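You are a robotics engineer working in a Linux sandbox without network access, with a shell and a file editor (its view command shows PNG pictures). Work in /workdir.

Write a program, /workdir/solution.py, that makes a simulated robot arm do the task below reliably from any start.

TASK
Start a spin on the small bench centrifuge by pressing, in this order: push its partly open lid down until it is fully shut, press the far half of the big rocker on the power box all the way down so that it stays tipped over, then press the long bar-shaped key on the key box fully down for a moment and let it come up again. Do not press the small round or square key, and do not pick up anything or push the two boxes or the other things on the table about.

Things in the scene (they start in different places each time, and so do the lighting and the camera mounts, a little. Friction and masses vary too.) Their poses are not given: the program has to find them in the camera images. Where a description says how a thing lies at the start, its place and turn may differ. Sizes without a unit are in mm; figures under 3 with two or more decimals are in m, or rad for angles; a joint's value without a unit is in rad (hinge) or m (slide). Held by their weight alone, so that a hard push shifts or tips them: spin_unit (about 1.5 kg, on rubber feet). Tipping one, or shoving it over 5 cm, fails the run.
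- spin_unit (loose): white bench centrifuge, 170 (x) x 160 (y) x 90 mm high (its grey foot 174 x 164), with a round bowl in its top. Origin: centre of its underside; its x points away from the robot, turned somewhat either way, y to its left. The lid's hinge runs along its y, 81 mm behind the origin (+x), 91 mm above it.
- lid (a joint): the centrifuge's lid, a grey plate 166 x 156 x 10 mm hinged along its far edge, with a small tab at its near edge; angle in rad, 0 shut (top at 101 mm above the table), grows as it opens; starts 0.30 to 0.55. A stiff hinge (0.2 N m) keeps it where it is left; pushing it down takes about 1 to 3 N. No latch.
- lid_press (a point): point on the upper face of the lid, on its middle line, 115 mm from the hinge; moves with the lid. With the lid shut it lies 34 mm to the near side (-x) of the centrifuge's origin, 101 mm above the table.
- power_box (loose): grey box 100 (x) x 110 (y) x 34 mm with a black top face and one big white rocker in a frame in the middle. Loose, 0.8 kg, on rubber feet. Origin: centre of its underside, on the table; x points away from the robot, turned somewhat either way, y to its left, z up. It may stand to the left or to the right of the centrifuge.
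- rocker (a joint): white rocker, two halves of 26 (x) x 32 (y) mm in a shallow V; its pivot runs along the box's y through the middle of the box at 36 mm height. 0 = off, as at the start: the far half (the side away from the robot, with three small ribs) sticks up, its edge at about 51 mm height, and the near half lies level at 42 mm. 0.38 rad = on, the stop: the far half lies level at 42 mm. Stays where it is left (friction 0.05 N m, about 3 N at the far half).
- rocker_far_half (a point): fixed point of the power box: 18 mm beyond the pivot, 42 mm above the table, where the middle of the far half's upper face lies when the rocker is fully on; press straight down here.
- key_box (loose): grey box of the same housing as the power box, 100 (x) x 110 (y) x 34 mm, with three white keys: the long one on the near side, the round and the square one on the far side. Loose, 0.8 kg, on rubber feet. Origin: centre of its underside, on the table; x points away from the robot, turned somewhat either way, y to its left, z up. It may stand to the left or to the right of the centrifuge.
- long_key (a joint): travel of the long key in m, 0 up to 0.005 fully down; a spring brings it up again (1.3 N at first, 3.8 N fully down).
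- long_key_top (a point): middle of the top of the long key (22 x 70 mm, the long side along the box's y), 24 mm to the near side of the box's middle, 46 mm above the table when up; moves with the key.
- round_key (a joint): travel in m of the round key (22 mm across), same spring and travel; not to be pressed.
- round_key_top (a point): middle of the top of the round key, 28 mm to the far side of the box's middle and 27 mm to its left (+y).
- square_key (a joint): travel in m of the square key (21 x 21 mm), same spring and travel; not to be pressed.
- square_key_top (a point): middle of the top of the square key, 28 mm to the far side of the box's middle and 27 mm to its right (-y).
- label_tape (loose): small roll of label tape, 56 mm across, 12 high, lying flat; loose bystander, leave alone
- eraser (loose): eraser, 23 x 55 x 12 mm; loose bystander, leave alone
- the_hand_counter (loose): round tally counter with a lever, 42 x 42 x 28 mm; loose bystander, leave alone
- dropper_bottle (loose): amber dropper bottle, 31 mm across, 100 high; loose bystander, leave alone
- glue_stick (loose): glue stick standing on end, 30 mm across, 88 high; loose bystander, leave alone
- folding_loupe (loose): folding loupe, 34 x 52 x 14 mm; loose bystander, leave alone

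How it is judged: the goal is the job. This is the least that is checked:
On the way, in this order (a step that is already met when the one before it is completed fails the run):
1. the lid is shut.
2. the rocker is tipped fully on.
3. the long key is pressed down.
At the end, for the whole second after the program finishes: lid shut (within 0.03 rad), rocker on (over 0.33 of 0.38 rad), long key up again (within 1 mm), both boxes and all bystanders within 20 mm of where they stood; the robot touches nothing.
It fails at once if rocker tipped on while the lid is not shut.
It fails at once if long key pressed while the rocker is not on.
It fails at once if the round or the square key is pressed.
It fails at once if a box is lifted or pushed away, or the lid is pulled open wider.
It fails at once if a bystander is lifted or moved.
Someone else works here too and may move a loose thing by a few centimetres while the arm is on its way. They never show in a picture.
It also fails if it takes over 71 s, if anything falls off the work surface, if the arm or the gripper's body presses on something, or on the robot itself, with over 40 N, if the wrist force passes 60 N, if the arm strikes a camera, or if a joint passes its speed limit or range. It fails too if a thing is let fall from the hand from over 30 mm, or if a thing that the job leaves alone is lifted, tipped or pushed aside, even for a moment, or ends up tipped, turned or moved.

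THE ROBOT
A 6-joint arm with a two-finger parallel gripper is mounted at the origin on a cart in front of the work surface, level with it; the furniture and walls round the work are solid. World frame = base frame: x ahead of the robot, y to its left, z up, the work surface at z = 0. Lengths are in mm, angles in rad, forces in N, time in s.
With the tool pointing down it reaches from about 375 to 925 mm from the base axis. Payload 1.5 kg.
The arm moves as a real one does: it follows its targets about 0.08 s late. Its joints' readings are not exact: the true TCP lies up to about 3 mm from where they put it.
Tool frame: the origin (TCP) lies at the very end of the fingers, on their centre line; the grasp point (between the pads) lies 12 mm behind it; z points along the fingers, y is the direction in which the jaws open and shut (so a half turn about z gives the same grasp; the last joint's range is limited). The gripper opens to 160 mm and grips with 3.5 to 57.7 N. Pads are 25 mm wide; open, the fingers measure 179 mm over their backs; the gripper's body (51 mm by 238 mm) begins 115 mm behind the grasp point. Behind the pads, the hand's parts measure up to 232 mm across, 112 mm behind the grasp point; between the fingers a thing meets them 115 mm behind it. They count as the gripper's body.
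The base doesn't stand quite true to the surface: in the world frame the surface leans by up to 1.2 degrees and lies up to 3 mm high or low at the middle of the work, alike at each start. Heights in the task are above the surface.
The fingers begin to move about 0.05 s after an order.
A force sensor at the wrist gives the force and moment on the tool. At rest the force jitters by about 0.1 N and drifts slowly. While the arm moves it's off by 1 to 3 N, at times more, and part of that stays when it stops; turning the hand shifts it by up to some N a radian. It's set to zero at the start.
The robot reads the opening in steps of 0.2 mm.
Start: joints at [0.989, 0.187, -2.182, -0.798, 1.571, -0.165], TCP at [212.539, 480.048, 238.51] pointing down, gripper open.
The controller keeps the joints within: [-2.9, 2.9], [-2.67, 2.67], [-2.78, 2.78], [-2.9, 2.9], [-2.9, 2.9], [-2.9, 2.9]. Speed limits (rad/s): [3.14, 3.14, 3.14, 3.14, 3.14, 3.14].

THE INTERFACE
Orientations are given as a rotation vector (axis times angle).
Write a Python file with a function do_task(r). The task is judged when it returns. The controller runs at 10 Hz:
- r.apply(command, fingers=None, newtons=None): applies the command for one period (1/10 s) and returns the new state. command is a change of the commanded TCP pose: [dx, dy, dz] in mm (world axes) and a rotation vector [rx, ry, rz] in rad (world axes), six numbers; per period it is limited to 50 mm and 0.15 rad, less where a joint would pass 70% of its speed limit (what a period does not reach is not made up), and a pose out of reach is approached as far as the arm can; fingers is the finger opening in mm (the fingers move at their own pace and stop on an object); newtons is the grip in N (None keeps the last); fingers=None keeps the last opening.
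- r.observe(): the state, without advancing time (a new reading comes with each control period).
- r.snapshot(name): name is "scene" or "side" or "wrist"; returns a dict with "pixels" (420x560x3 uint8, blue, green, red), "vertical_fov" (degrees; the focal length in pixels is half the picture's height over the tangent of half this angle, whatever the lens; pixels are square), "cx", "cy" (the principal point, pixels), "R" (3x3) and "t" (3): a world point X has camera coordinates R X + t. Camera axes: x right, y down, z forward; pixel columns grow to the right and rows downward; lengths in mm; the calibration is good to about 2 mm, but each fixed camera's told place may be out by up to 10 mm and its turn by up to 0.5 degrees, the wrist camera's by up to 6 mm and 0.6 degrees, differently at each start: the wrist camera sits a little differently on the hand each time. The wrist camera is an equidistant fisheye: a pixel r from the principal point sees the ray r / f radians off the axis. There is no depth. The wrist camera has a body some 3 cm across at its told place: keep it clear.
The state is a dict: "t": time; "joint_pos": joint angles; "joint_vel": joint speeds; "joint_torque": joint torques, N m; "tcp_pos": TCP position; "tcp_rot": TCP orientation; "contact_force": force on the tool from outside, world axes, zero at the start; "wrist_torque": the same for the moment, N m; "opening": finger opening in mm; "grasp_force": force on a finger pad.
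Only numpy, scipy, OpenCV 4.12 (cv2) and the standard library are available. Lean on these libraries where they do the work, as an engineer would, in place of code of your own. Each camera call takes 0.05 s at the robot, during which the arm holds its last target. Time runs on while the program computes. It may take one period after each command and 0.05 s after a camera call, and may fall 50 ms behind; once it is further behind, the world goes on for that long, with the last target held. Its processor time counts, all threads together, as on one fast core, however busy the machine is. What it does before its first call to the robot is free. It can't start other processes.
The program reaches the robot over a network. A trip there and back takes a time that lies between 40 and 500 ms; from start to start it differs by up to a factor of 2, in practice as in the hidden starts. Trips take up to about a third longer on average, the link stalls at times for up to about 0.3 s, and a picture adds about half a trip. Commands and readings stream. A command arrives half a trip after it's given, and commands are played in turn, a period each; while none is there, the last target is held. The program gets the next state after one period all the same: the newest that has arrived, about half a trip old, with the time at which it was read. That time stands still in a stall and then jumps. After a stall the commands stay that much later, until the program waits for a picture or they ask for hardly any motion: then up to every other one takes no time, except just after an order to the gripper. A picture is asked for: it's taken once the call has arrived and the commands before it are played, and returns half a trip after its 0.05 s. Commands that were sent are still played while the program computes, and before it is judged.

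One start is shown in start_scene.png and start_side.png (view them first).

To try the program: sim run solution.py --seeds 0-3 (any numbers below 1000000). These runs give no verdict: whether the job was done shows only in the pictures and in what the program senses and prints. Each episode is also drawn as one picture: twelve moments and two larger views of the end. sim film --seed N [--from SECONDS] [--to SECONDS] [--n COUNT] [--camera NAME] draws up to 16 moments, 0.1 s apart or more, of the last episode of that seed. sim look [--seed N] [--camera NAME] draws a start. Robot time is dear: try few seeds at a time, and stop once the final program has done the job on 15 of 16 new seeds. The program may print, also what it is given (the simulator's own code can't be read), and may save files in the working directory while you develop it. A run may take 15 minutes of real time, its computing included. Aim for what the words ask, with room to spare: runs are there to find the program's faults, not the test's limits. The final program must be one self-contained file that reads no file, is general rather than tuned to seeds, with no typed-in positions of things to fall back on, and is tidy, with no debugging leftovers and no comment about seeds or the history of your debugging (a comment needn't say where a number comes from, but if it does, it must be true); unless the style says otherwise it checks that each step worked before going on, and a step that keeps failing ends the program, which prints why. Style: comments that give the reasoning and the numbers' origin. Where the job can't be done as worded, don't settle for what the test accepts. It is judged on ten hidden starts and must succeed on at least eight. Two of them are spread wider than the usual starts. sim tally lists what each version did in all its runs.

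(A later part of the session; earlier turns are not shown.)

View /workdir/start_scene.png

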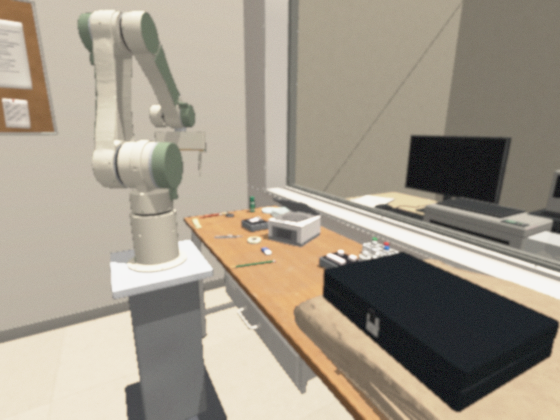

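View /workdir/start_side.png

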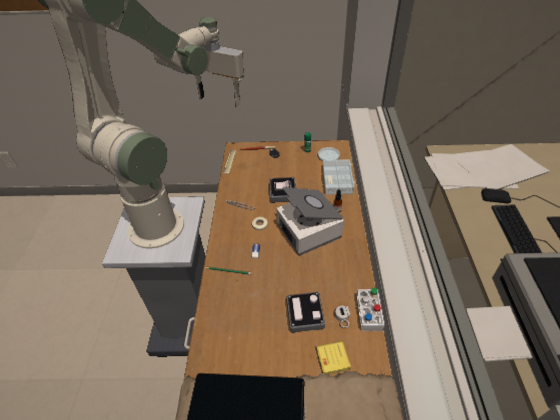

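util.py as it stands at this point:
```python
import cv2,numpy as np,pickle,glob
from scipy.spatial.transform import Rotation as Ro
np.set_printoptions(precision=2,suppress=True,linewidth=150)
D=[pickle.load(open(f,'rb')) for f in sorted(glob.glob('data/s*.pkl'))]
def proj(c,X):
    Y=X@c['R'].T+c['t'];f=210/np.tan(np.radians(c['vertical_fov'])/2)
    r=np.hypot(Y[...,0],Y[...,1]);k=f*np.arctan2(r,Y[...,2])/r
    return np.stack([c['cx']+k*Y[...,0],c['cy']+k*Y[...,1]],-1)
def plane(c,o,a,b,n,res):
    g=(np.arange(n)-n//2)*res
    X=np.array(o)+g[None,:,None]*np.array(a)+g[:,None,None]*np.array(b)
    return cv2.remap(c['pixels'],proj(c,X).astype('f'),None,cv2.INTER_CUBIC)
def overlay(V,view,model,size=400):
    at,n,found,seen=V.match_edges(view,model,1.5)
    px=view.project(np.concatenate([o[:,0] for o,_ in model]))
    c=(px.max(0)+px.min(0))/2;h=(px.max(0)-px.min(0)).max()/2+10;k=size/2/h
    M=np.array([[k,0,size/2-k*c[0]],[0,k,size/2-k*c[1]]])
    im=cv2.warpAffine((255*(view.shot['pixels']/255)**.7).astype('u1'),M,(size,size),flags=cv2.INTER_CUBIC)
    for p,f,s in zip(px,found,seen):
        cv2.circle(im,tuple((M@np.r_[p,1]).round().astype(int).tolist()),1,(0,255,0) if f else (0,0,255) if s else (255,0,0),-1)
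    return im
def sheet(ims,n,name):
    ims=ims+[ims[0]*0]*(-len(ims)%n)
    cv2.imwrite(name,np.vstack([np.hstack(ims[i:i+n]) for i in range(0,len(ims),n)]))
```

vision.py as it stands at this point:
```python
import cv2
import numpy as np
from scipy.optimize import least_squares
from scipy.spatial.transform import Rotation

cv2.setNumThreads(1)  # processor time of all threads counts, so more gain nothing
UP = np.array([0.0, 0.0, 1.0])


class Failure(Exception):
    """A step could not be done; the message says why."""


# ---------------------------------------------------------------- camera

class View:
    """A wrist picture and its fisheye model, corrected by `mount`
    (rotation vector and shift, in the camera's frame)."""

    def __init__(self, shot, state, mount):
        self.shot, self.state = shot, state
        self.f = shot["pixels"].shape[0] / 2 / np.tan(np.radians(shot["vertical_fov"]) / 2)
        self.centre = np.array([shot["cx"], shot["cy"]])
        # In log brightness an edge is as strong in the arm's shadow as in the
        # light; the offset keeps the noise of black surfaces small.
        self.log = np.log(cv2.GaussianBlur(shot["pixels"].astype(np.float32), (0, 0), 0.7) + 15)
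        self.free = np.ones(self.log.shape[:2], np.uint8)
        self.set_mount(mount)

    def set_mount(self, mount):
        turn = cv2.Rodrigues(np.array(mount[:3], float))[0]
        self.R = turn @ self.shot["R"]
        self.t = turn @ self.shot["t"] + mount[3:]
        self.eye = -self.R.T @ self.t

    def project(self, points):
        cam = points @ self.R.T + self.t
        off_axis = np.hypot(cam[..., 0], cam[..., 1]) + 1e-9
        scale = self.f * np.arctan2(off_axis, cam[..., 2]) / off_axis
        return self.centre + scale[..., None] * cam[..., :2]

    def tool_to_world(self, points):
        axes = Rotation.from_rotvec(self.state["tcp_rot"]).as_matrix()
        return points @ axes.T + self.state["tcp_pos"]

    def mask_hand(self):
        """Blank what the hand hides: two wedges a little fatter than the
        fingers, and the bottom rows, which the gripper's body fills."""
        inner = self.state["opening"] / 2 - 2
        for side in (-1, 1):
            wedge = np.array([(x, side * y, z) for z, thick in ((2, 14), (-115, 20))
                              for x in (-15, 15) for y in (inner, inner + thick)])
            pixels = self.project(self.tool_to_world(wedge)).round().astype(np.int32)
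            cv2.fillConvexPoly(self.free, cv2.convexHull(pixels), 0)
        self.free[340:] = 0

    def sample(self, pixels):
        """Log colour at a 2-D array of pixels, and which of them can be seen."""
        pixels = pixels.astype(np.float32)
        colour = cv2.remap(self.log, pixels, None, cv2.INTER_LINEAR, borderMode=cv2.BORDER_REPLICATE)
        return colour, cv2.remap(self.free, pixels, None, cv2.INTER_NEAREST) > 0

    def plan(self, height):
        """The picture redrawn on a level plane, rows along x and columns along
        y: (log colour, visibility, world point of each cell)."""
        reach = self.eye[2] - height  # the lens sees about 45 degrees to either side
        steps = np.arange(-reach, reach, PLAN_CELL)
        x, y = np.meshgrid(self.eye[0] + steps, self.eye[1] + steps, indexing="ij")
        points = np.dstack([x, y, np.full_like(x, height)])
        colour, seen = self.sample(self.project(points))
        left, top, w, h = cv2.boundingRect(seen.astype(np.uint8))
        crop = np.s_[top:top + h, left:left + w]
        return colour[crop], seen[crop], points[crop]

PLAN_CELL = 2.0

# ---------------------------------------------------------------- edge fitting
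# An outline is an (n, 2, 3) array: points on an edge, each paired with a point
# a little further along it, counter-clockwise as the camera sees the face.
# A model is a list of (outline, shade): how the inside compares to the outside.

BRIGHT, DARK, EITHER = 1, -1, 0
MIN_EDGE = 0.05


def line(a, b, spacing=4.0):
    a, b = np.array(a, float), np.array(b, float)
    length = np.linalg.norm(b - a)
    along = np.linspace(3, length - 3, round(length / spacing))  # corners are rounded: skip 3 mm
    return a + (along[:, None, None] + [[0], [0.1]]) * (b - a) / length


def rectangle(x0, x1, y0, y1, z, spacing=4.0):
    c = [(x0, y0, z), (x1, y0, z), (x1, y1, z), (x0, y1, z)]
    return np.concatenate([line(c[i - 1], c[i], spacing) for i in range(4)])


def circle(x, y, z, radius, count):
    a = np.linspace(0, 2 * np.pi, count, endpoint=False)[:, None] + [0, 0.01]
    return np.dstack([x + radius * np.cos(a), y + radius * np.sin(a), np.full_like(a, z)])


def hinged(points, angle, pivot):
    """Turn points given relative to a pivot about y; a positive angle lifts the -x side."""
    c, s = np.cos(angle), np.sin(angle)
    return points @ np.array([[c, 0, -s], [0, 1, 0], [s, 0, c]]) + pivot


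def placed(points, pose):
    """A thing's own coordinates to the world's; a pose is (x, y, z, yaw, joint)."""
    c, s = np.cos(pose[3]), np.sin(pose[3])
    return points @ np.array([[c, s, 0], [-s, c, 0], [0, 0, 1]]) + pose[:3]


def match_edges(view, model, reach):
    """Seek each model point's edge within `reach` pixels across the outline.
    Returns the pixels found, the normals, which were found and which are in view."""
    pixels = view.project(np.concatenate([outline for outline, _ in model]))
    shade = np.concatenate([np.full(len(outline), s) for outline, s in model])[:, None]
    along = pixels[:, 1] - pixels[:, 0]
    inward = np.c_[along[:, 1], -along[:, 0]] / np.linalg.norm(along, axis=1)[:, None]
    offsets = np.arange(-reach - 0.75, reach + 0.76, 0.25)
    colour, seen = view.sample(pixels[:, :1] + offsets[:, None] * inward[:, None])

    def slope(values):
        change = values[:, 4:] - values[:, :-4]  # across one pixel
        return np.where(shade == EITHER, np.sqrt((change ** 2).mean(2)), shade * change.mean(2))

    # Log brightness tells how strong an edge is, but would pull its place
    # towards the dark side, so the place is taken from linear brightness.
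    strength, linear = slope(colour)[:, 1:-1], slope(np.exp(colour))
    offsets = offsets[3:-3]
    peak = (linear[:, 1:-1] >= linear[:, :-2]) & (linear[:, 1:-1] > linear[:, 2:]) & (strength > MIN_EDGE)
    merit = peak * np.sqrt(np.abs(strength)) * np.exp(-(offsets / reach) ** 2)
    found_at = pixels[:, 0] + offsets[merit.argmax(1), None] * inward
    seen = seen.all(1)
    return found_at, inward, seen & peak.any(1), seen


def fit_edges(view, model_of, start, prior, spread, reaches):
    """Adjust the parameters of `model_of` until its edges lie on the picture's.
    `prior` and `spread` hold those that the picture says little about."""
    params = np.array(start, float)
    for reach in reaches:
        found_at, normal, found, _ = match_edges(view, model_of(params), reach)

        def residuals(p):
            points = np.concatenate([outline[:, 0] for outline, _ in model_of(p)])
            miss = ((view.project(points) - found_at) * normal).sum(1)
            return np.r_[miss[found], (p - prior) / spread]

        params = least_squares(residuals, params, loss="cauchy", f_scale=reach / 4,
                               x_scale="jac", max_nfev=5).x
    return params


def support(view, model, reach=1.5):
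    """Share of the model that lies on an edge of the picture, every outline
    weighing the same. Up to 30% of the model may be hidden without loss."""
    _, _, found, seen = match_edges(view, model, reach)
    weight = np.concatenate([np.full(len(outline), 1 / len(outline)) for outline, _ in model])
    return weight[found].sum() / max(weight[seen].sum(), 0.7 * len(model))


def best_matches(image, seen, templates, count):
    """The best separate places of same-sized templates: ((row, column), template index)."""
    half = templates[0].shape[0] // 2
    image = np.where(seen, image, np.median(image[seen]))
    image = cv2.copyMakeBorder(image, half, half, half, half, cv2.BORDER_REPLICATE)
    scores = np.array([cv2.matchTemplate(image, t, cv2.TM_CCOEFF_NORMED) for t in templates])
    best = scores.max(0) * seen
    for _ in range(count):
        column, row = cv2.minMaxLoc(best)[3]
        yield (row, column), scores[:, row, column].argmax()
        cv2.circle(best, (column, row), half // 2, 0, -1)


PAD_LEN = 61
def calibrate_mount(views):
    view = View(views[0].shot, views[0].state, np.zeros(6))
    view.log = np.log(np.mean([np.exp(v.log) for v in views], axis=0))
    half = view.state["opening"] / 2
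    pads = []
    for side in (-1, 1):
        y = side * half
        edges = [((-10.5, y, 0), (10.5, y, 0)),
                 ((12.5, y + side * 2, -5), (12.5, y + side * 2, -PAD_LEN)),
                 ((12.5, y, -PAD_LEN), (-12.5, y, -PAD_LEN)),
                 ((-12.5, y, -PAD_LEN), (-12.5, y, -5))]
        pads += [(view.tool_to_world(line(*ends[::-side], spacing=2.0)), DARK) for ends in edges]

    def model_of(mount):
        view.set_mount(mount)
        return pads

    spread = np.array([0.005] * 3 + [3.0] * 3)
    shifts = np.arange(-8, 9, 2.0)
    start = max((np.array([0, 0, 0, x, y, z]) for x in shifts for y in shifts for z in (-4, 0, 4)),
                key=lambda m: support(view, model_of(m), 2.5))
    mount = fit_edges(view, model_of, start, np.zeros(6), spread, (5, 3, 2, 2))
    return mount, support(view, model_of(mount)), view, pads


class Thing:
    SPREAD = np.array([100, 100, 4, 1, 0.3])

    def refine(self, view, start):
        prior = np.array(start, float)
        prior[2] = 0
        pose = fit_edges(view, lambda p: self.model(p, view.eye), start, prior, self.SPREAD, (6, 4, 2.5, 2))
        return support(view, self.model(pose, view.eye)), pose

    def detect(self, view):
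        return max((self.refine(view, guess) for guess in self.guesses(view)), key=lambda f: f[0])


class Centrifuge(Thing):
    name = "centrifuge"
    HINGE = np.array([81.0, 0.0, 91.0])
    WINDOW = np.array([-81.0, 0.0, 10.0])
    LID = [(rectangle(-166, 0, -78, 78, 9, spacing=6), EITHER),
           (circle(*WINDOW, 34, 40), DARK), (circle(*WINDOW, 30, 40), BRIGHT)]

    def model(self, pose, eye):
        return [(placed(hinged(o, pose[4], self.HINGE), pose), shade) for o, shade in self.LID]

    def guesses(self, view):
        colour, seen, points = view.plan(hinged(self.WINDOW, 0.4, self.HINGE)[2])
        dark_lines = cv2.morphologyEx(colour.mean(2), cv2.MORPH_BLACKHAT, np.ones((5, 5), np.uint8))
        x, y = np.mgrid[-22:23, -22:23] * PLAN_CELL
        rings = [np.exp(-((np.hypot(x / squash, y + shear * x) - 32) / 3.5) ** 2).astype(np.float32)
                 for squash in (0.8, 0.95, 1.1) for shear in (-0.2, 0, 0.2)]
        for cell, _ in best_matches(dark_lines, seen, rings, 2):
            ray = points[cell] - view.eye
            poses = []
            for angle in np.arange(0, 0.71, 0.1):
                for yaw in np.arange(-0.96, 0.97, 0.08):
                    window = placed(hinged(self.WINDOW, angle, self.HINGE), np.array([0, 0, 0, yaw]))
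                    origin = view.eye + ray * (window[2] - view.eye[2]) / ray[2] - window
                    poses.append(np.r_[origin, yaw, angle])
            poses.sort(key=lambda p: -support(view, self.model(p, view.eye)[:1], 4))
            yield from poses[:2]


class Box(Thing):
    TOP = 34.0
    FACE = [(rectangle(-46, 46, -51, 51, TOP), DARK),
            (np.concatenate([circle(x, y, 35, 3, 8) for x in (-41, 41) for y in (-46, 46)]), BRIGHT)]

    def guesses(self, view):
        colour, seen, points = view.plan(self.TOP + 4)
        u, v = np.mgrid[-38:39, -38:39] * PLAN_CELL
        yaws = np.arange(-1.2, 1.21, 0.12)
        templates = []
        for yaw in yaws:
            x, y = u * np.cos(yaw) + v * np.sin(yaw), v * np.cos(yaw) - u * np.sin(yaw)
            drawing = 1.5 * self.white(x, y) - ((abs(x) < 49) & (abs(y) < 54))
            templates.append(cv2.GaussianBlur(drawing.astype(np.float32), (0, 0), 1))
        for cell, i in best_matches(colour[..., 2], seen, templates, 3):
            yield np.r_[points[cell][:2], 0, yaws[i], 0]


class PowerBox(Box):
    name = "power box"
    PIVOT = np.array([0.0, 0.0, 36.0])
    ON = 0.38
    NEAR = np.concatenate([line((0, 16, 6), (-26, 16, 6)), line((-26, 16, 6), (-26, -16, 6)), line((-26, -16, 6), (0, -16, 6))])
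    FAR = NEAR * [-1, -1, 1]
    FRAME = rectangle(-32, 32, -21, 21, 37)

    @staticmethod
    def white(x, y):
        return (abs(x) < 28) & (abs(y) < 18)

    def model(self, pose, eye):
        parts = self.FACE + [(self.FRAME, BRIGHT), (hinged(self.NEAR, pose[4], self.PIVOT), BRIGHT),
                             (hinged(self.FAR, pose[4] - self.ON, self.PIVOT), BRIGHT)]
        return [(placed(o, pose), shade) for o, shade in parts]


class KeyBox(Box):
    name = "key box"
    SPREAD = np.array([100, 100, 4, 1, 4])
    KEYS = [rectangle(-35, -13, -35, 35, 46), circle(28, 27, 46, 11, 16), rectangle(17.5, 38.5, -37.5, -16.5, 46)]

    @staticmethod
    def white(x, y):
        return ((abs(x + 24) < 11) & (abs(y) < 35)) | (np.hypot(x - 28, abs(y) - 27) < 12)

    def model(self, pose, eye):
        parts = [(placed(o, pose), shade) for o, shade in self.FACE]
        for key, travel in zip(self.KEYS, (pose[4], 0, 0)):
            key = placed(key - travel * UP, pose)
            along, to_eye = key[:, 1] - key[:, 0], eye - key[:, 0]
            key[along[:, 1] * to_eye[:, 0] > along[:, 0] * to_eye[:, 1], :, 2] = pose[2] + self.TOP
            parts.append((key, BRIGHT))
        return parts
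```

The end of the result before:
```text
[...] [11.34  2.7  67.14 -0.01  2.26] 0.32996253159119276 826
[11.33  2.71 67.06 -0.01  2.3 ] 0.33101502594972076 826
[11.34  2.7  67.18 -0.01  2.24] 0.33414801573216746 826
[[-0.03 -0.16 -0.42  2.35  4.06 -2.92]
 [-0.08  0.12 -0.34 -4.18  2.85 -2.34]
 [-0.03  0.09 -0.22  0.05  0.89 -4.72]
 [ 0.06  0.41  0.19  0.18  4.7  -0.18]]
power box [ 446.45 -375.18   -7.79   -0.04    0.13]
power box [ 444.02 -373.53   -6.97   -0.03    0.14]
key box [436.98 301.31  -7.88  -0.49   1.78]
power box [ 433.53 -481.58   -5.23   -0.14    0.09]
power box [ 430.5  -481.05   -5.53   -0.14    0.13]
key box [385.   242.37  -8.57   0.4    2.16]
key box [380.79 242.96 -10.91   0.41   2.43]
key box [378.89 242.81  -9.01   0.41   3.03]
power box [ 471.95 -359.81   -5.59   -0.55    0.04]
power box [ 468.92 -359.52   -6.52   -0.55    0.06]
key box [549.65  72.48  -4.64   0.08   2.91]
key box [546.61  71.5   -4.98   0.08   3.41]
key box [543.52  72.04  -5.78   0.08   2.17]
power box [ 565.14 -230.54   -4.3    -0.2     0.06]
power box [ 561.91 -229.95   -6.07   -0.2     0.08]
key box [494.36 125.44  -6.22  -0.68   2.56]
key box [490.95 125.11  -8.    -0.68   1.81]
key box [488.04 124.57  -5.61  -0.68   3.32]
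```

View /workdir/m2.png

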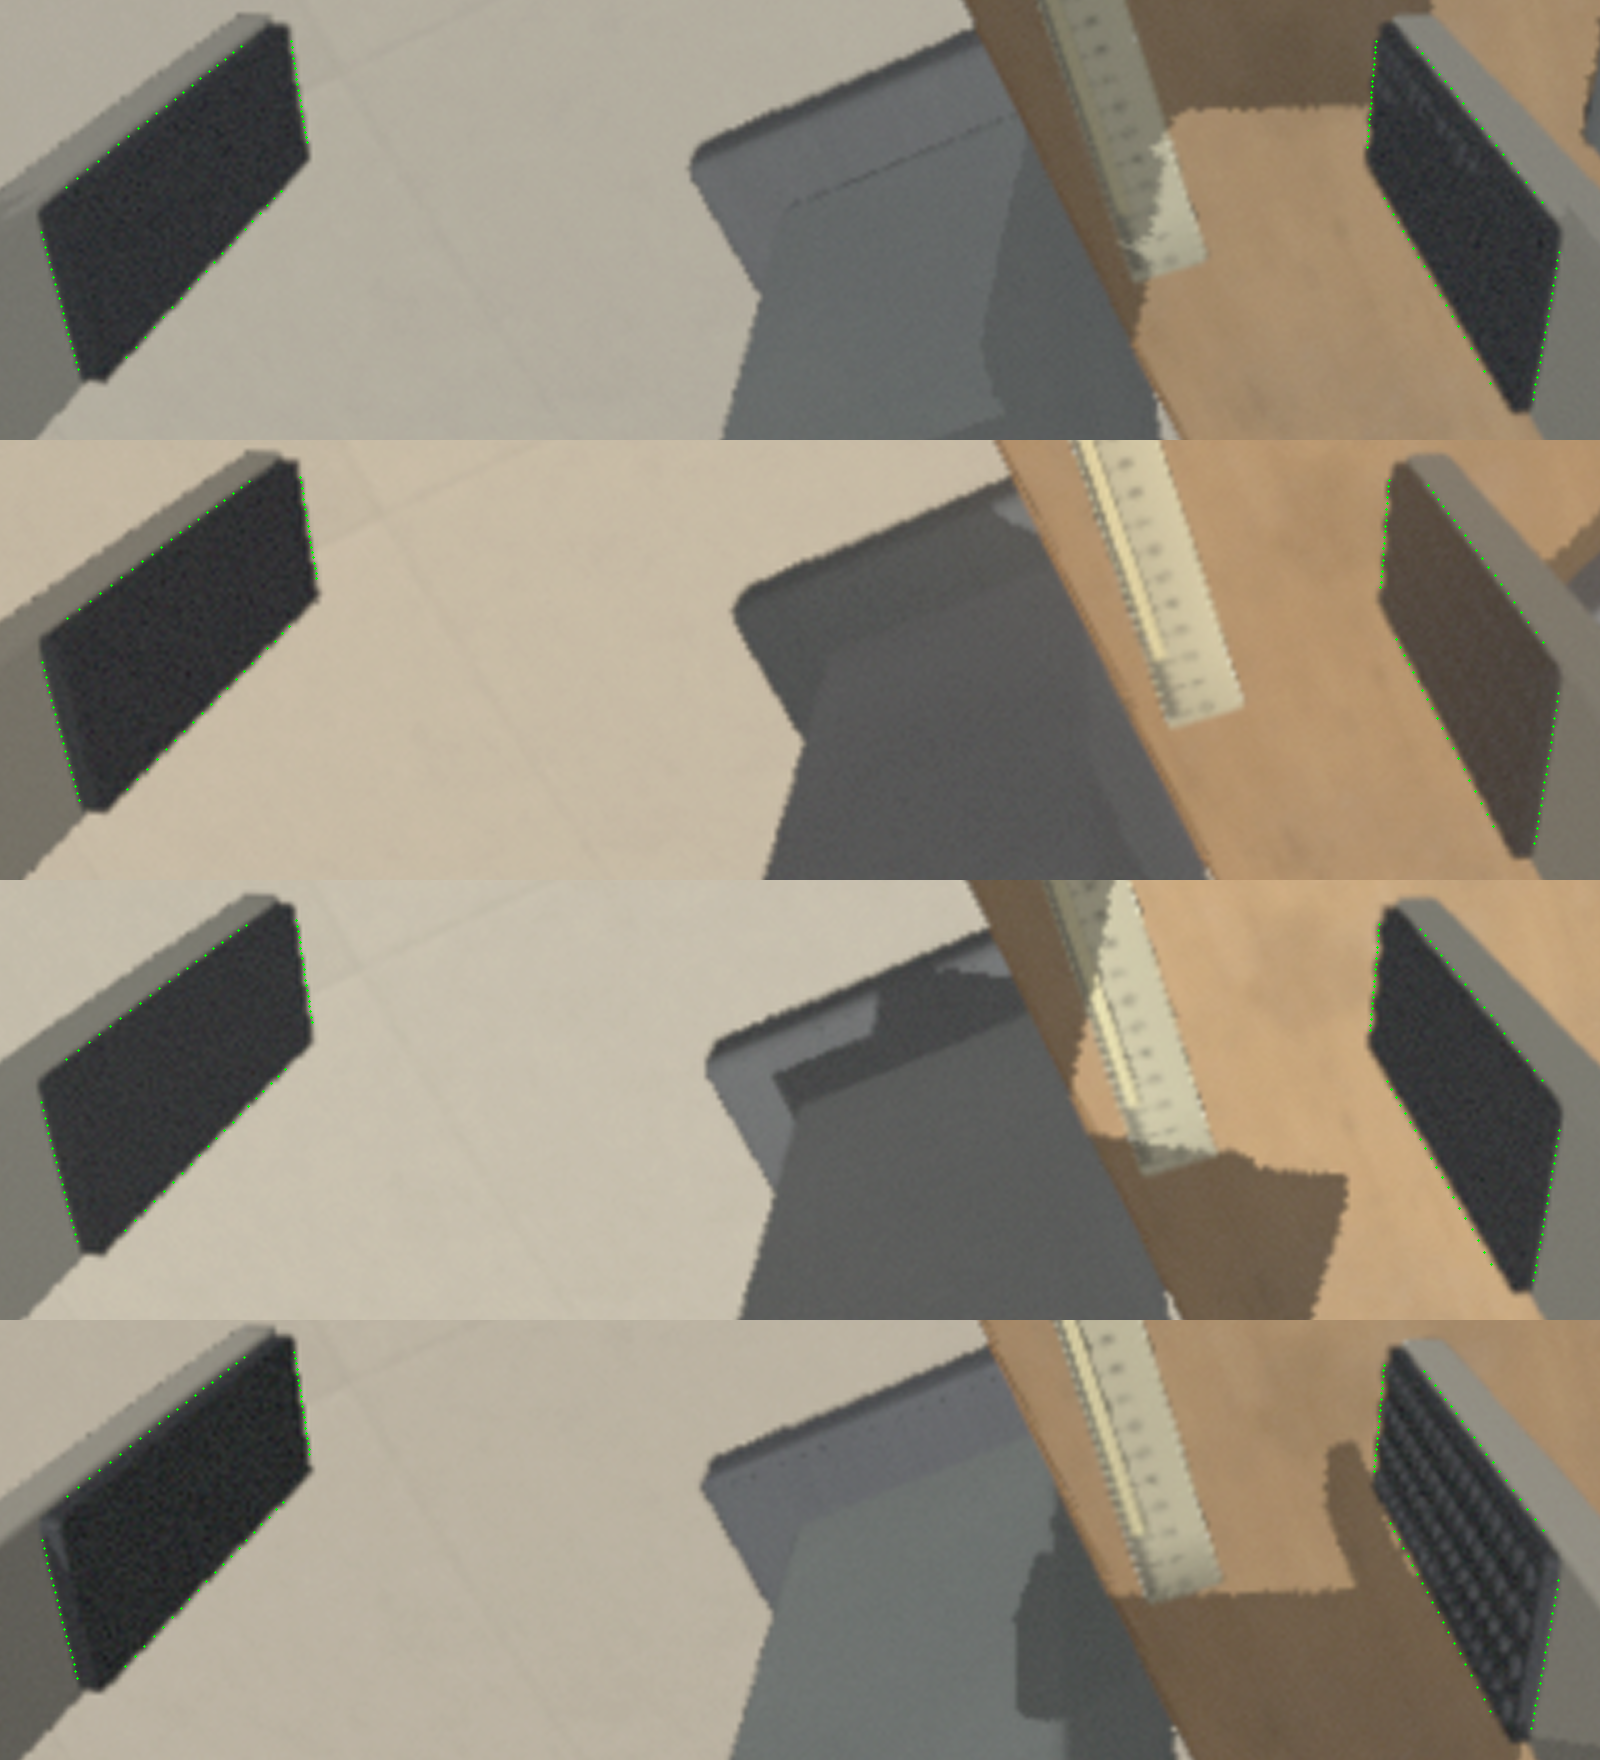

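```bash
cd /workdir; python3 - <<'E'
s=open('vision.py').read()
a=s.index("        edges = [((-10.5");b=s.index("        pads += ")
s=s[:a]+'''        back = y + side * 2.6
        edges = [((-11.3, y, 0), (11.3, y, 0)), ((11.3, back, -8), (11.3, back, -67)),
                 ((11.3, back, -66.7), (-11.3, back, -66.7)), ((-11.3, y, -67), (-11.3, y, -8))]
'''+s[b:]
open('vision.py','w').write(s)
E
cat > t3.py <<'E'
from util import *
import vision as V
T=V.Centrifuge()
for d in D:
    vs=[V.View(c,c['state'],np.zeros(6)) for c in d[1:]]
    m,s,v,pads=V.calibrate_mount(vs[:3]);print('mount',np.degrees(m[:3]),m[3:],s)
    for v in vs[2:]:
        v.set_mount(m);v.mask_hand();s,p=T.detect(v)
        def mo(q):
            T.LID=[(V.rectangle(-166,0,-78,78,9,6),0),(V.circle(q[5],q[6],10,q[7],40),-1),(V.circle(q[9],q[10],10,q[8],40),1)]
            return T.model(q,None)
        q=np.r_[p,-81,0,35,30,-81,0];q=V.fit_edges(v,mo,q,q,np.ones(11)*30,(4,3,2,2));print(q,v.eye);del T.LID
E
python3 t3.py
cat > motion.py <<'E'


# ---------------------------------------------------------------- arm
MIN_SUPPORT = 0.7
FIRM = 8.0
CREEP = 0.25

class Arm:
    def __init__(self, robot):
        self.robot = robot
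        self.mount = np.zeros(6)
        self.fingers = None
        self.state = robot.observe()
        self.anchor()

    def anchor(self):
        self.pos = np.array(self.state["tcp_pos"], float)
        self.rot = Rotation.from_rotvec(self.state["tcp_rot"])

    def step(self, shift=(0, 0, 0), turn=(0, 0, 0)):
        before = self.state["t"]
        self.state = self.robot.apply(np.r_[shift, turn], fingers=self.fingers)
        self.pos = self.pos + shift
        self.rot = Rotation.from_rotvec(turn) * self.rot
        return self.state["t"] > before

    def move(self, goal, yaw=None, speed=350.0):
        shift, turn = goal - self.pos, np.zeros(3)
        if yaw is not None:
            turn = (Rotation.from_euler("xz", [np.pi, yaw]) * self.rot.inv()).as_rotvec()
        seconds = np.pi / 2 * max(np.linalg.norm(shift) / speed, np.linalg.norm(turn) / 1.2)
        seconds = max(seconds, np.pi * np.sqrt(np.linalg.norm(shift) / 2 / 1000))
        phase = np.linspace(0, np.pi, int(seconds * 10) + 2)
        for share in -np.diff(np.cos(phase)) / 2:
            self.step(share * shift, share * turn)

    def settle(self):
        for _ in range(15):
            if self.step() and np.abs(self.state["joint_vel"]).max() < 0.01 and np.linalg.norm(self.state["tcp_pos"] - self.pos) < 4:
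                return

    def force(self):
        readings = []
        while len(readings) < 3:
            if self.step():
                readings.append(self.state["contact_force"][2])
        return np.median(readings)

    def look(self):
        self.settle()
        shot = self.robot.snapshot("wrist")
        self.state = self.robot.observe()
        self.anchor()
        view = View(shot, self.state, self.mount)
        view.mask_hand()
        return view

    def press(self, stop):
        zero = self.force()
        self.move(stop + 6 * UP, speed=40)
        self.settle()
        while self.pos[2] > stop[2] - 8:
            if self.state["contact_force"][2] - zero > FIRM and self.force() - zero > FIRM:
                return self.state["tcp_pos"][2] - stop[2]
            fresh = self.step(-CREEP * UP)
            while not fresh:
                fresh = self.step()
        return -np.inf


def do_task(r):
    np.set_printoptions(precision=2, suppress=True)
    arm = Arm(r)
    views = [arm.look()]
    for y in (260, 0, -260):
        arm.move(np.array([520, y, 340]), 0)
        views.append(arm.look())
    arm.fingers = 0
    arm.step()
    arm.mount, s = calibrate_mount(views)[:2]
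    print(arm.mount, s)
    for v in views:
        v.set_mount(arm.mount)
    things = Centrifuge(), PowerBox(), KeyBox()
    for T, pt, hs in zip(things, ([-34, 0, 101], [18, 0, 42], [-24, 0, 41]), ((170, 100), (110, 22), (110, 18))):
        s, p = max((T.detect(v) for v in views[1:]), key=lambda f: f[0])
        print(T.name, s, p)
        for h in hs:
            arm.move(placed(np.array(pt), p) + h * UP, p[3])
            s, p = T.detect(arm.look())
            print(h, s, p, arm.state["t"])
            if s < 0.6: return
        stop = placed(np.array(pt), p)
        arm.move(stop + h * UP); arm.settle()
        print('press', arm.press(stop))
        for h in (25, 110):
            arm.move(stop + h * UP)
            print(h, T.detect(arm.look()), arm.state["t"])
E
cat > rec.py <<'E'


_task = do_task
def do_task(r):
    import pickle
    shots, log = [], []
    class W:
        def observe(s): return r.observe()
        def apply(s, c, **k):
            st = r.apply(c, **k); log.append((np.array(c), st)); return st
        def snapshot(s, n):
            c = r.snapshot(n); shots.append(dict(c, state=r.observe())); return c
    try: _task(W())
    finally:
        n = 'data/r%d.pkl' % (int(shots[0]['pixels'].sum()) % 100000)
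        pickle.dump((shots, log), open(n, 'wb')); print(n)
E
cat vision.py motion.py rec.py > dev.py; sim run dev.py --seeds 4-5
```

```text
mount [-0.08 -0.11 -0.44] [ 2.12  3.85 -2.93] 1.0
[512.43 -56.04  -4.2    0.06   0.28 -80.61  -0.18  35.98  31.09 -80.96  -0.27] [639.2  -20.85 526.71]
[512.47 -58.56  -0.94   0.06   0.29 -82.61   1.55  35.38  30.72 -82.55   1.71] [ 599.39 -220.75  496.81]
mount [-0.04  0.09 -0.37] [-4.13  2.87 -2.27] 1.0
[ 531.95 -168.47   -3.74    0.36    0.49  -80.69   -0.65   35.89   30.94  -80.64   -0.92] [638.38 -27.06 527.62]
[ 530.69 -168.19   -3.72    0.36    0.45  -80.37    0.67   35.78   30.94  -80.08    0.81] [ 598.57 -226.98  497.71]
mount [-0.15 -0.03 -0.25] [ 0.46  0.45 -4.56] 1.0
[ 534.71 -122.33    1.09   -0.01    0.41  -82.44   -1.82   35.29   30.71  -82.22   -1.91] [635.53 -22.45 525.98]
[ 530.05 -125.12   -2.72   -0.02    0.41  -80.9     0.88   35.7    30.99  -80.86    1.07] [ 595.72 -222.37  496.07]
mount [0.   0.47 0.13] [-0.1   4.37 -0.16] 1.0
[606.09 -61.7   -1.49  -0.18   0.43 -80.37  -1.2   35.64  31.01 -80.06  -1.37] [640.37 -23.02 529.31]
[602.44 -63.87  -1.01  -0.2    0.44 -80.4    1.45  35.62  30.92 -80.27   1.71] [ 600.57 -222.92  499.44]
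seed 4: ran (11.25 s, 1.55 s of it while the program computed)
  peaks (forces smoothed over 0.04 s; joint_speed as a share of its limit): {'wrist_N': 1.73, 'joint_speed': 0.21}
  printed:
    [-0.    0.   -0.01 -0.26 -1.97  2.13] 1.0
    centrifuge 0.7858024691358023 [ 598.49 -146.15    1.68    0.07    0.47]
    170 0.7504761904761903 [ 597.41 -147.98   -1.45    0.07    0.45] 8.2667
    100 0.5863057324840764 [ 596.55 -147.54   -2.89    0.06    0.46] 9.6833
    data/r56201.pkl
seed 5: ran (12.23 s, 1.68 s of it while the program computed)
  peaks (forces smoothed over 0.04 s; joint_speed as a share of its limit): {'wrist_N': 1.73, 'joint_speed': 0.28}
  printed:
    [-0.    0.    0.    1.28 -4.32 -0.77] 1.0
    centrifuge 0.9629629629629631 [506.41  20.66   0.84  -0.28   0.48]
    170 0.6743670886075949 [504.46  22.25  -1.72  -0.28   0.5 ] 9.0083
    100 0.572292993630573 [503.52  22.82  -2.85  -0.28   0.51] 10.575
    data/r46079.pkl
seed 4 drawn, picture: /workdir/pics/film_7_4.png
seed 5 drawn, picture: /workdir/pics/film_7_5.png
2 run
```

```bash
cd /workdir; sed -i 's/WINDOW, 34, 40/WINDOW, 35.8, 40/; s/WINDOW, 30, 40/WINDOW, 31, 40/' vision.py
cat > t4.py <<'E'
from util import *
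import vision as V
T=V.Centrifuge();ims=[]
for f in glob.glob('data/r*.pkl'):
    sh,log=pickle.load(open(f,'rb'))
    vs=[V.View(c,c['state'],np.zeros(6)) for c in sh]
    m=V.calibrate_mount(vs[:4])[0]
    for i,v in enumerate(vs[1:]):
        v.set_mount(m);v.mask_hand();s,p=T.detect(v);print(s,p)
        if i>2: ims.append(overlay(V,v,T.model(p,v.eye),600))
sheet(ims,2,'m.png')
E
python3 t4.py; cat vision.py motion.py rec.py > dev.py; sim run dev.py --seeds 4-5
```

View /workdir/m.png

```text
0.775132275132275 [ 602.89 -147.27    0.1     0.08    0.47]
0.947530864197531 [ 598.74 -146.82   -0.24    0.06    0.49]
0.9537037037037037 [ 595.06 -148.71   -3.82    0.08    0.49]
0.9809523809523809 [ 597.45 -147.78   -3.35    0.07    0.47]
0.9777070063694268 [ 596.93 -147.2    -3.42    0.07    0.47]
0.9466453674121402 [507.92  28.19   3.33  -0.29   0.56]
0.9629629629629631 [505.99  21.    -0.98  -0.27   0.49]
0.9761904761904762 [500.04  23.07  -7.27  -0.27   0.54]
0.9588607594936707 [504.94  22.22  -3.64  -0.27   0.52]
0.9617834394904456 [504.18  22.76  -3.75  -0.27   0.52]
seed 4: ran (23.59 s, 2.78 s of it while the program computed)
  peaks (forces smoothed over 0.04 s; joint_speed as a share of its limit): {'wrist_N': 15.41, 'joint_speed': 0.24}
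  printed:
    [-0.    0.   -0.01 -0.26 -1.97  2.13] 1.0
    centrifuge 0.9537037037037037 [ 595.06 -148.71   -3.82    0.08    0.49]
    170 0.9873417721518988 [ 597.24 -147.8    -3.31    0.07    0.47] 8.3583
    100 0.9777070063694268 [ 596.89 -147.23   -3.59    0.07    0.47] 9.6833
    press 1.4713893437439225
    25 (np.float64(0.9964106245513281), array([ 596.03, -146.7 ,   -5.2 ,    0.07,   -0.01])) 17.3917
    110 (np.float64(0.9872204472843449), array([ 596.26, -147.35,   -3.63,    0.07,   -0.02])) 18.8
    power box 1.0 [ 399.42 -252.09   -8.19   -0.11    0.16]
    110 1.0 [ 399.71 -249.67   -6.9    -0.11    0.16] 20.8667
    22 0.24600276266942941 [ 549.18 -185.04   -2.95    0.08    0.03] 22.1917
    data/r56201.pkl
seed 5: ran (24.93 s, 2.85 s of it while the program computed)
  peaks (forces smoothed over 0.04 s; joint_speed as a share of its limit): {'wrist_N': 16.13, 'joint_speed': 0.28}
  printed:
    [-0.    0.    0.    1.28 -4.32 -0.77] 1.0
    centrifuge 0.973063973063973 [499.95  23.15  -7.4   -0.27   0.54]
    170 0.9463722397476338 [504.87  22.34  -3.64  -0.27   0.52] 8.975
    100 0.9587301587301587 [504.14  22.82  -3.94  -0.27   0.52] 10.4083
    press 1.7357764015606847
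    25 (np.float64(0.9820531227566404), array([503.27,  23.59,  -3.98,  -0.27,  -0.02])) 18.125
    110 (np.float64(0.9776357827476037), array([504.01,  23.08,  -3.26,  -0.28,  -0.03])) 19.6917
    power box 0.9918367346938777 [431.56 267.44  -7.66  -0.05   0.14]
    110 0.7395924510578336 [438.12 267.87  -4.17  -0.05  -0.23] 22.1417
    22 0.2055494505494506 [489.23  90.89  -9.73   1.15   0.26] 23.5167
    data/r46079.pkl
seed 4 drawn, picture: /workdir/pics/film_9_4.png
seed 5 drawn, picture: /workdir/pics/film_9_5.png
2 run
```

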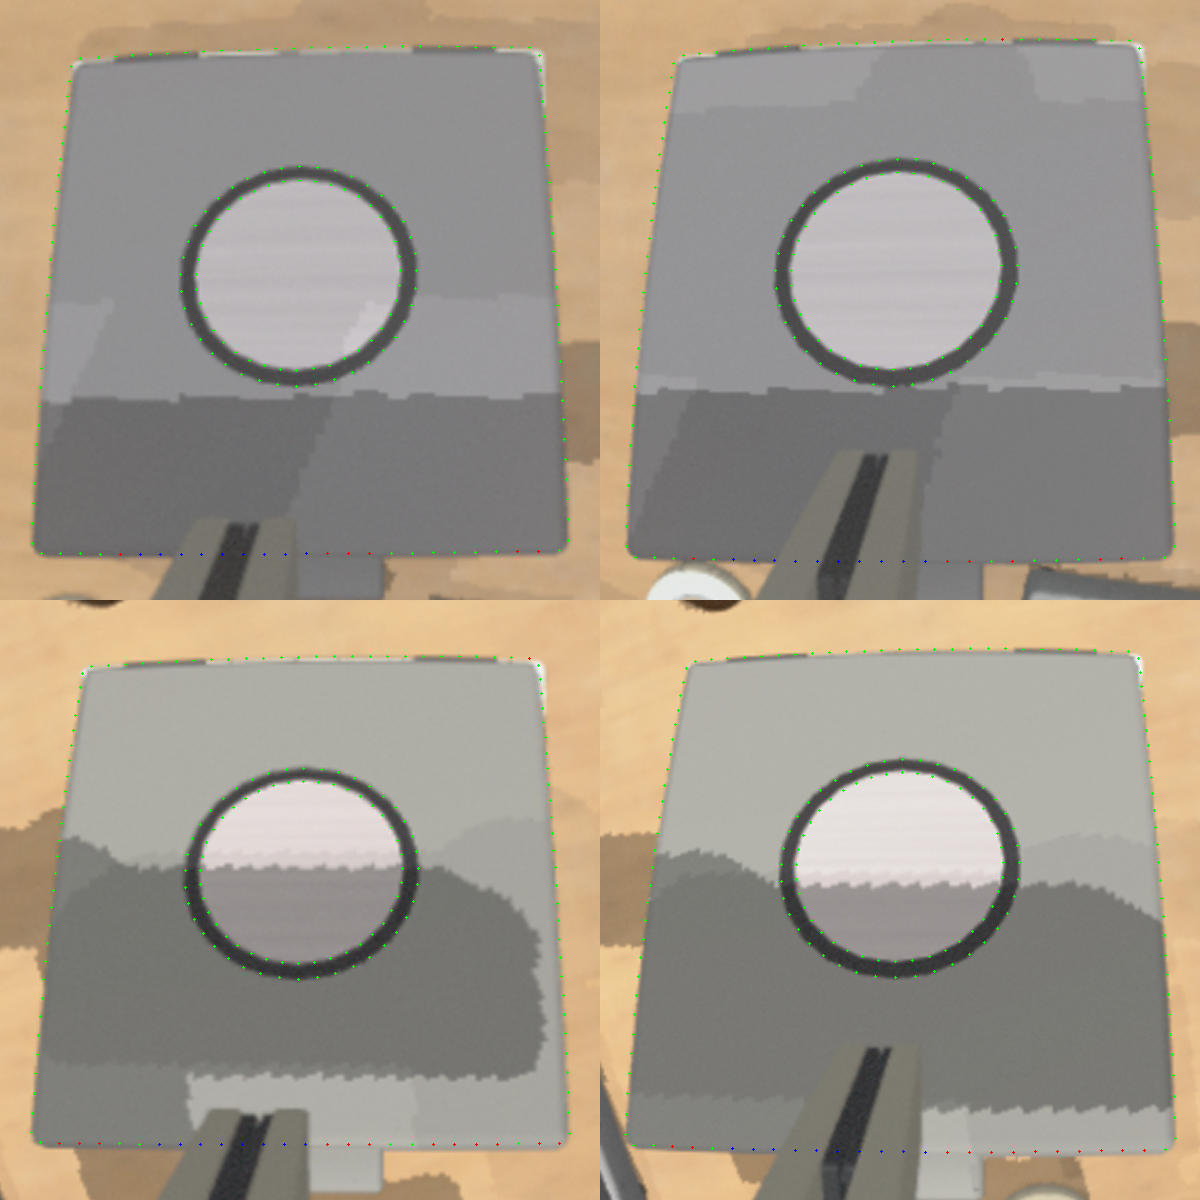

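```bash
cd /workdir; cat > t5.py <<'E'
from util import *
import vision as V
T=V.PowerBox();ims=[]
for f in sorted(glob.glob('data/r*.pkl')):
    sh,log=pickle.load(open(f,'rb'))
    vs=[V.View(c,c['state'],np.zeros(6)) for c in sh]
    m=V.calibrate_mount(vs[:4])[0]
    for v in vs: v.set_mount(m);v.mask_hand()
    s,p=max((T.detect(v) for v in vs[1:4]),key=lambda a:a[0])
    for v in vs[-2:]:
        print(np.array(list(T.guesses(v))))
        s,p=T.refine(v,p);print(s,p);ims.append(overlay(V,v,T.model(p,v.eye),700))
sheet(ims,2,'m.png')
z=0
for c,s in log:
    z+=c[2]
    if 9.6<s['t']<17.3:print(round(s['t'],2),round(z+237.3,2),s['tcp_pos'],s['contact_force'])
E
python3 t5.py
```

View /workdir/m.png

```text
[[436.29 268.55   0.    -0.12   0.  ]
 [354.29 210.55   0.    -0.     0.  ]
 [458.29 348.55   0.     0.48   0.  ]]
1.0 [430.39 268.31  -4.91  -0.05  -0.  ]
[[491.62  94.16   0.     1.08   0.  ]
 [583.62 388.16   0.     1.2    0.  ]
 [515.62 408.16   0.     1.2    0.  ]]
0.7113926889437089 [429.56 268.33  -4.67  -0.05   0.14]
[[ 404.77 -248.91    0.     -0.12    0.  ]
 [ 550.77 -186.91    0.      0.12    0.  ]
 [ 386.77 -318.91    0.     -0.24    0.  ]]
1.0 [ 399.73 -249.67   -6.94   -0.11    0.16]
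[[ 547.1  -187.07    0.      0.12    0.  ]
 [ 415.1  -263.07    0.     -0.72    0.  ]
 [ 399.1  -317.07    0.     -0.12    0.  ]]
0.7834940569634445 [ 399.96 -248.97   -6.43   -0.11    0.15]
10.06 195.66 [ 563.16 -150.34  197.94] [ 0.17  1.74 -0.17]
10.16 195.66 [ 563.32 -149.88  197.97] [0.18 1.76 0.22]
10.26 195.66 [ 563.04 -149.46  197.53] [0.   1.9  0.02]
10.36 195.66 [ 562.89 -149.39  197.25] [ 0.06  1.81 -0.05]
10.46 195.66 [ 562.86 -149.38  197.11] [-0.15  1.75  0.14]
10.56 195.66 [ 562.78 -149.37  196.99] [0.07 1.75 0.09]
10.66 195.49 [ 562.77 -149.34  196.96] [-0.04  1.84  0.21]
10.76 194.98 [ 562.76 -149.33  196.8 ] [-0.12  1.82  0.18]
10.87 194.14 [ 562.79 -149.35  196.37] [-0.28  1.96  0.33]
10.96 192.98 [ 562.78 -149.33  195.62] [0.14 2.07 0.26]
11.06 191.49 [ 562.73 -149.3   194.44] [0.05 2.2  0.3 ]
11.16 189.69 [ 562.75 -149.31  193.02] [-0.01  1.96  0.35]
11.26 187.6 [ 562.73 -149.31  191.26] [-0.15  2.18  0.32]
11.36 185.23 [ 562.73 -149.3   189.21] [-0.32  1.98  0.24]
11.46 182.59 [ 562.77 -149.35  186.93] [0.2  2.09 0.26]
11.56 179.71 [ 562.76 -149.35  184.33] [-0.12  1.98 -0.06]
11.66 176.61 [ 562.74 -149.33  181.48] [ 0.44  2.38 -0.12]
11.76 173.3 [ 562.77 -149.33  178.45] [ 0.29  2.27 -0.11]
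11.86 169.82 [ 562.77 -149.33  175.19] [0.06 1.71 0.19]
11.96 166.19 [ 562.78 -149.35  171.76] [0.06 1.84 0.48]
12.06 162.42 [ 562.78 -149.37  168.13] [-0.52  2.03  1.01]
12.16 158.56 [ 563.03 -149.49  164.7 ] [-0.36  2.3   1.7 ]
12.26 154.63 [ 562.89 -149.51  160.74] [-0.2   2.42  1.27]
12.36 150.66 [ 562.8  -149.44  156.73] [-0.23  1.95  1.73]
12.46 146.67 [ 562.78 -149.43  152.72] [-0.26  1.84  1.06]
12.56 142.69 [ 562.76 -149.43  148.7 ] [-0.59  1.82  1.11]
12.67 138.76 [ 562.75 -149.41  144.39] [-0.3   2.1   1.47]
12.76 134.9 [ 562.71 -149.4   140.74] [-0.68  1.93  1.39]
12.86 131.14 [ 562.71 -149.38  136.86] [-0.69  2.04  1.15]
12.96 127.5 [ 562.71 -149.35  133.08] [-0.87  1.81  1.34]
13.06 124.02 [ 562.73 -149.35  129.42] [-1.05  1.9   1.23]
13.16 120.71 [ 562.69 -149.31  125.89] [-0.39  1.81  0.86]
13.26 117.61 [ 562.79 -149.35  122.89] [-0.43  2.28  1.36]
13.36 114.73 [ 562.8  -149.38  119.77] [-1.07  2.19  1.21]
13.46 112.09 [ 562.74 -149.34  116.74] [-0.65  2.    1.06]
13.56 109.72 [ 562.71 -149.33  114.02] [-0.71  1.87  0.89]
13.66 107.63 [ 562.73 -149.33  111.6 ] [-0.96  2.26  1.28]
13.77 105.83 [ 562.72 -149.36  109.25] [-1.02  1.84  0.79]
13.87 104.35 [ 562.73 -149.32  107.4 ] [-0.62  1.87  0.66]
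13.96 103.18 [ 562.7  -149.33  105.95] [-0.73  1.94  1.03]
14.07 102.34 [ 562.7  -149.32  104.61] [-0.49  1.95  1.08]
14.16 101.83 [ 562.71 -149.34  103.79] [-0.61  1.94  1.04]
14.26 101.66 [ 562.66 -149.34  103.15] [-0.7   2.07  0.9 ]
14.36 101.66 [ 562.72 -149.34  102.94] [-0.88  1.94  0.95]
14.46 101.41 [ 562.82 -149.32  102.96] [-0.23  1.69  0.46]
14.56 101.16 [ 562.98 -149.21  102.9 ] [-0.05  2.21  0.92]
14.66 100.91 [ 562.99 -149.19  102.66] [-0.13  2.25  1.1 ]
14.76 100.66 [ 562.94 -149.16  102.34] [-0.03  1.97  1.05]
14.86 100.41 [ 562.92 -149.18  102.04] [-0.03  2.11  0.97]
14.96 100.16 [ 562.9  -149.22  101.8 ] [0.03 2.   0.98]
15.06 99.91 [ 562.85 -149.19  101.51] [0.03 1.97 0.92]
15.16 99.66 [ 562.82 -149.21  101.23] [0.19 1.93 0.71]
15.26 99.41 [ 562.82 -149.23  101.  ] [0.35 1.97 0.87]
15.36 99.16 [ 562.79 -149.2   100.73] [0.15 2.05 0.91]
15.46 98.91 [ 562.76 -149.21  100.47] [-0.1   2.28  1.15]
15.56 98.66 [ 562.72 -149.2   100.17] [0.03 2.16 1.06]
15.66 98.41 [ 562.71 -149.22   99.92] [0.03 2.37 1.1 ]
15.76 98.16 [ 562.69 -149.24   99.67] [0.13 2.68 1.22]
15.86 97.91 [ 562.68 -149.25   99.4 ] [-0.2   2.52  1.44]
15.96 97.66 [ 562.67 -149.26   99.14] [-0.8   3.06  2.37]
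16.07 97.41 [ 562.71 -149.28   99.07] [-2.65  3.77  4.95]
16.16 97.16 [ 562.74 -149.28   99.  ] [-4.37  4.5   7.48]
16.26 96.91 [ 562.79 -149.3    98.98] [-6.11  5.07  9.99]
16.36 96.91 [ 562.81 -149.33   98.94] [-7.94  5.67 12.36]
16.46 96.91 [ 562.79 -149.34   98.91] [-8.18  5.68 12.71]
16.56 96.91 [ 562.78 -149.33   98.88] [-8.15  5.74 12.78]
16.66 100.39 [ 562.78 -149.33   98.89] [-8.13  5.69 12.79]
16.77 108.79 [ 561.8  -149.53   99.53] [ 0.65  1.05 -0.37]
16.86 117.18 [ 560.07 -148.81  104.2 ] [-0.3   2.49 -1.36]
16.96 120.66 [ 562.44 -149.85  115.57] [-0.02  1.91  0.86]
17.06 120.66 [ 564.09 -150.24  122.97] [0.5  2.26 1.  ]
17.16 120.66 [ 563.17 -149.86  123.05] [0.05 2.14 0.22]
17.26 120.66 [ 562.78 -149.74  122.33] [0.44 1.51 0.14]
```

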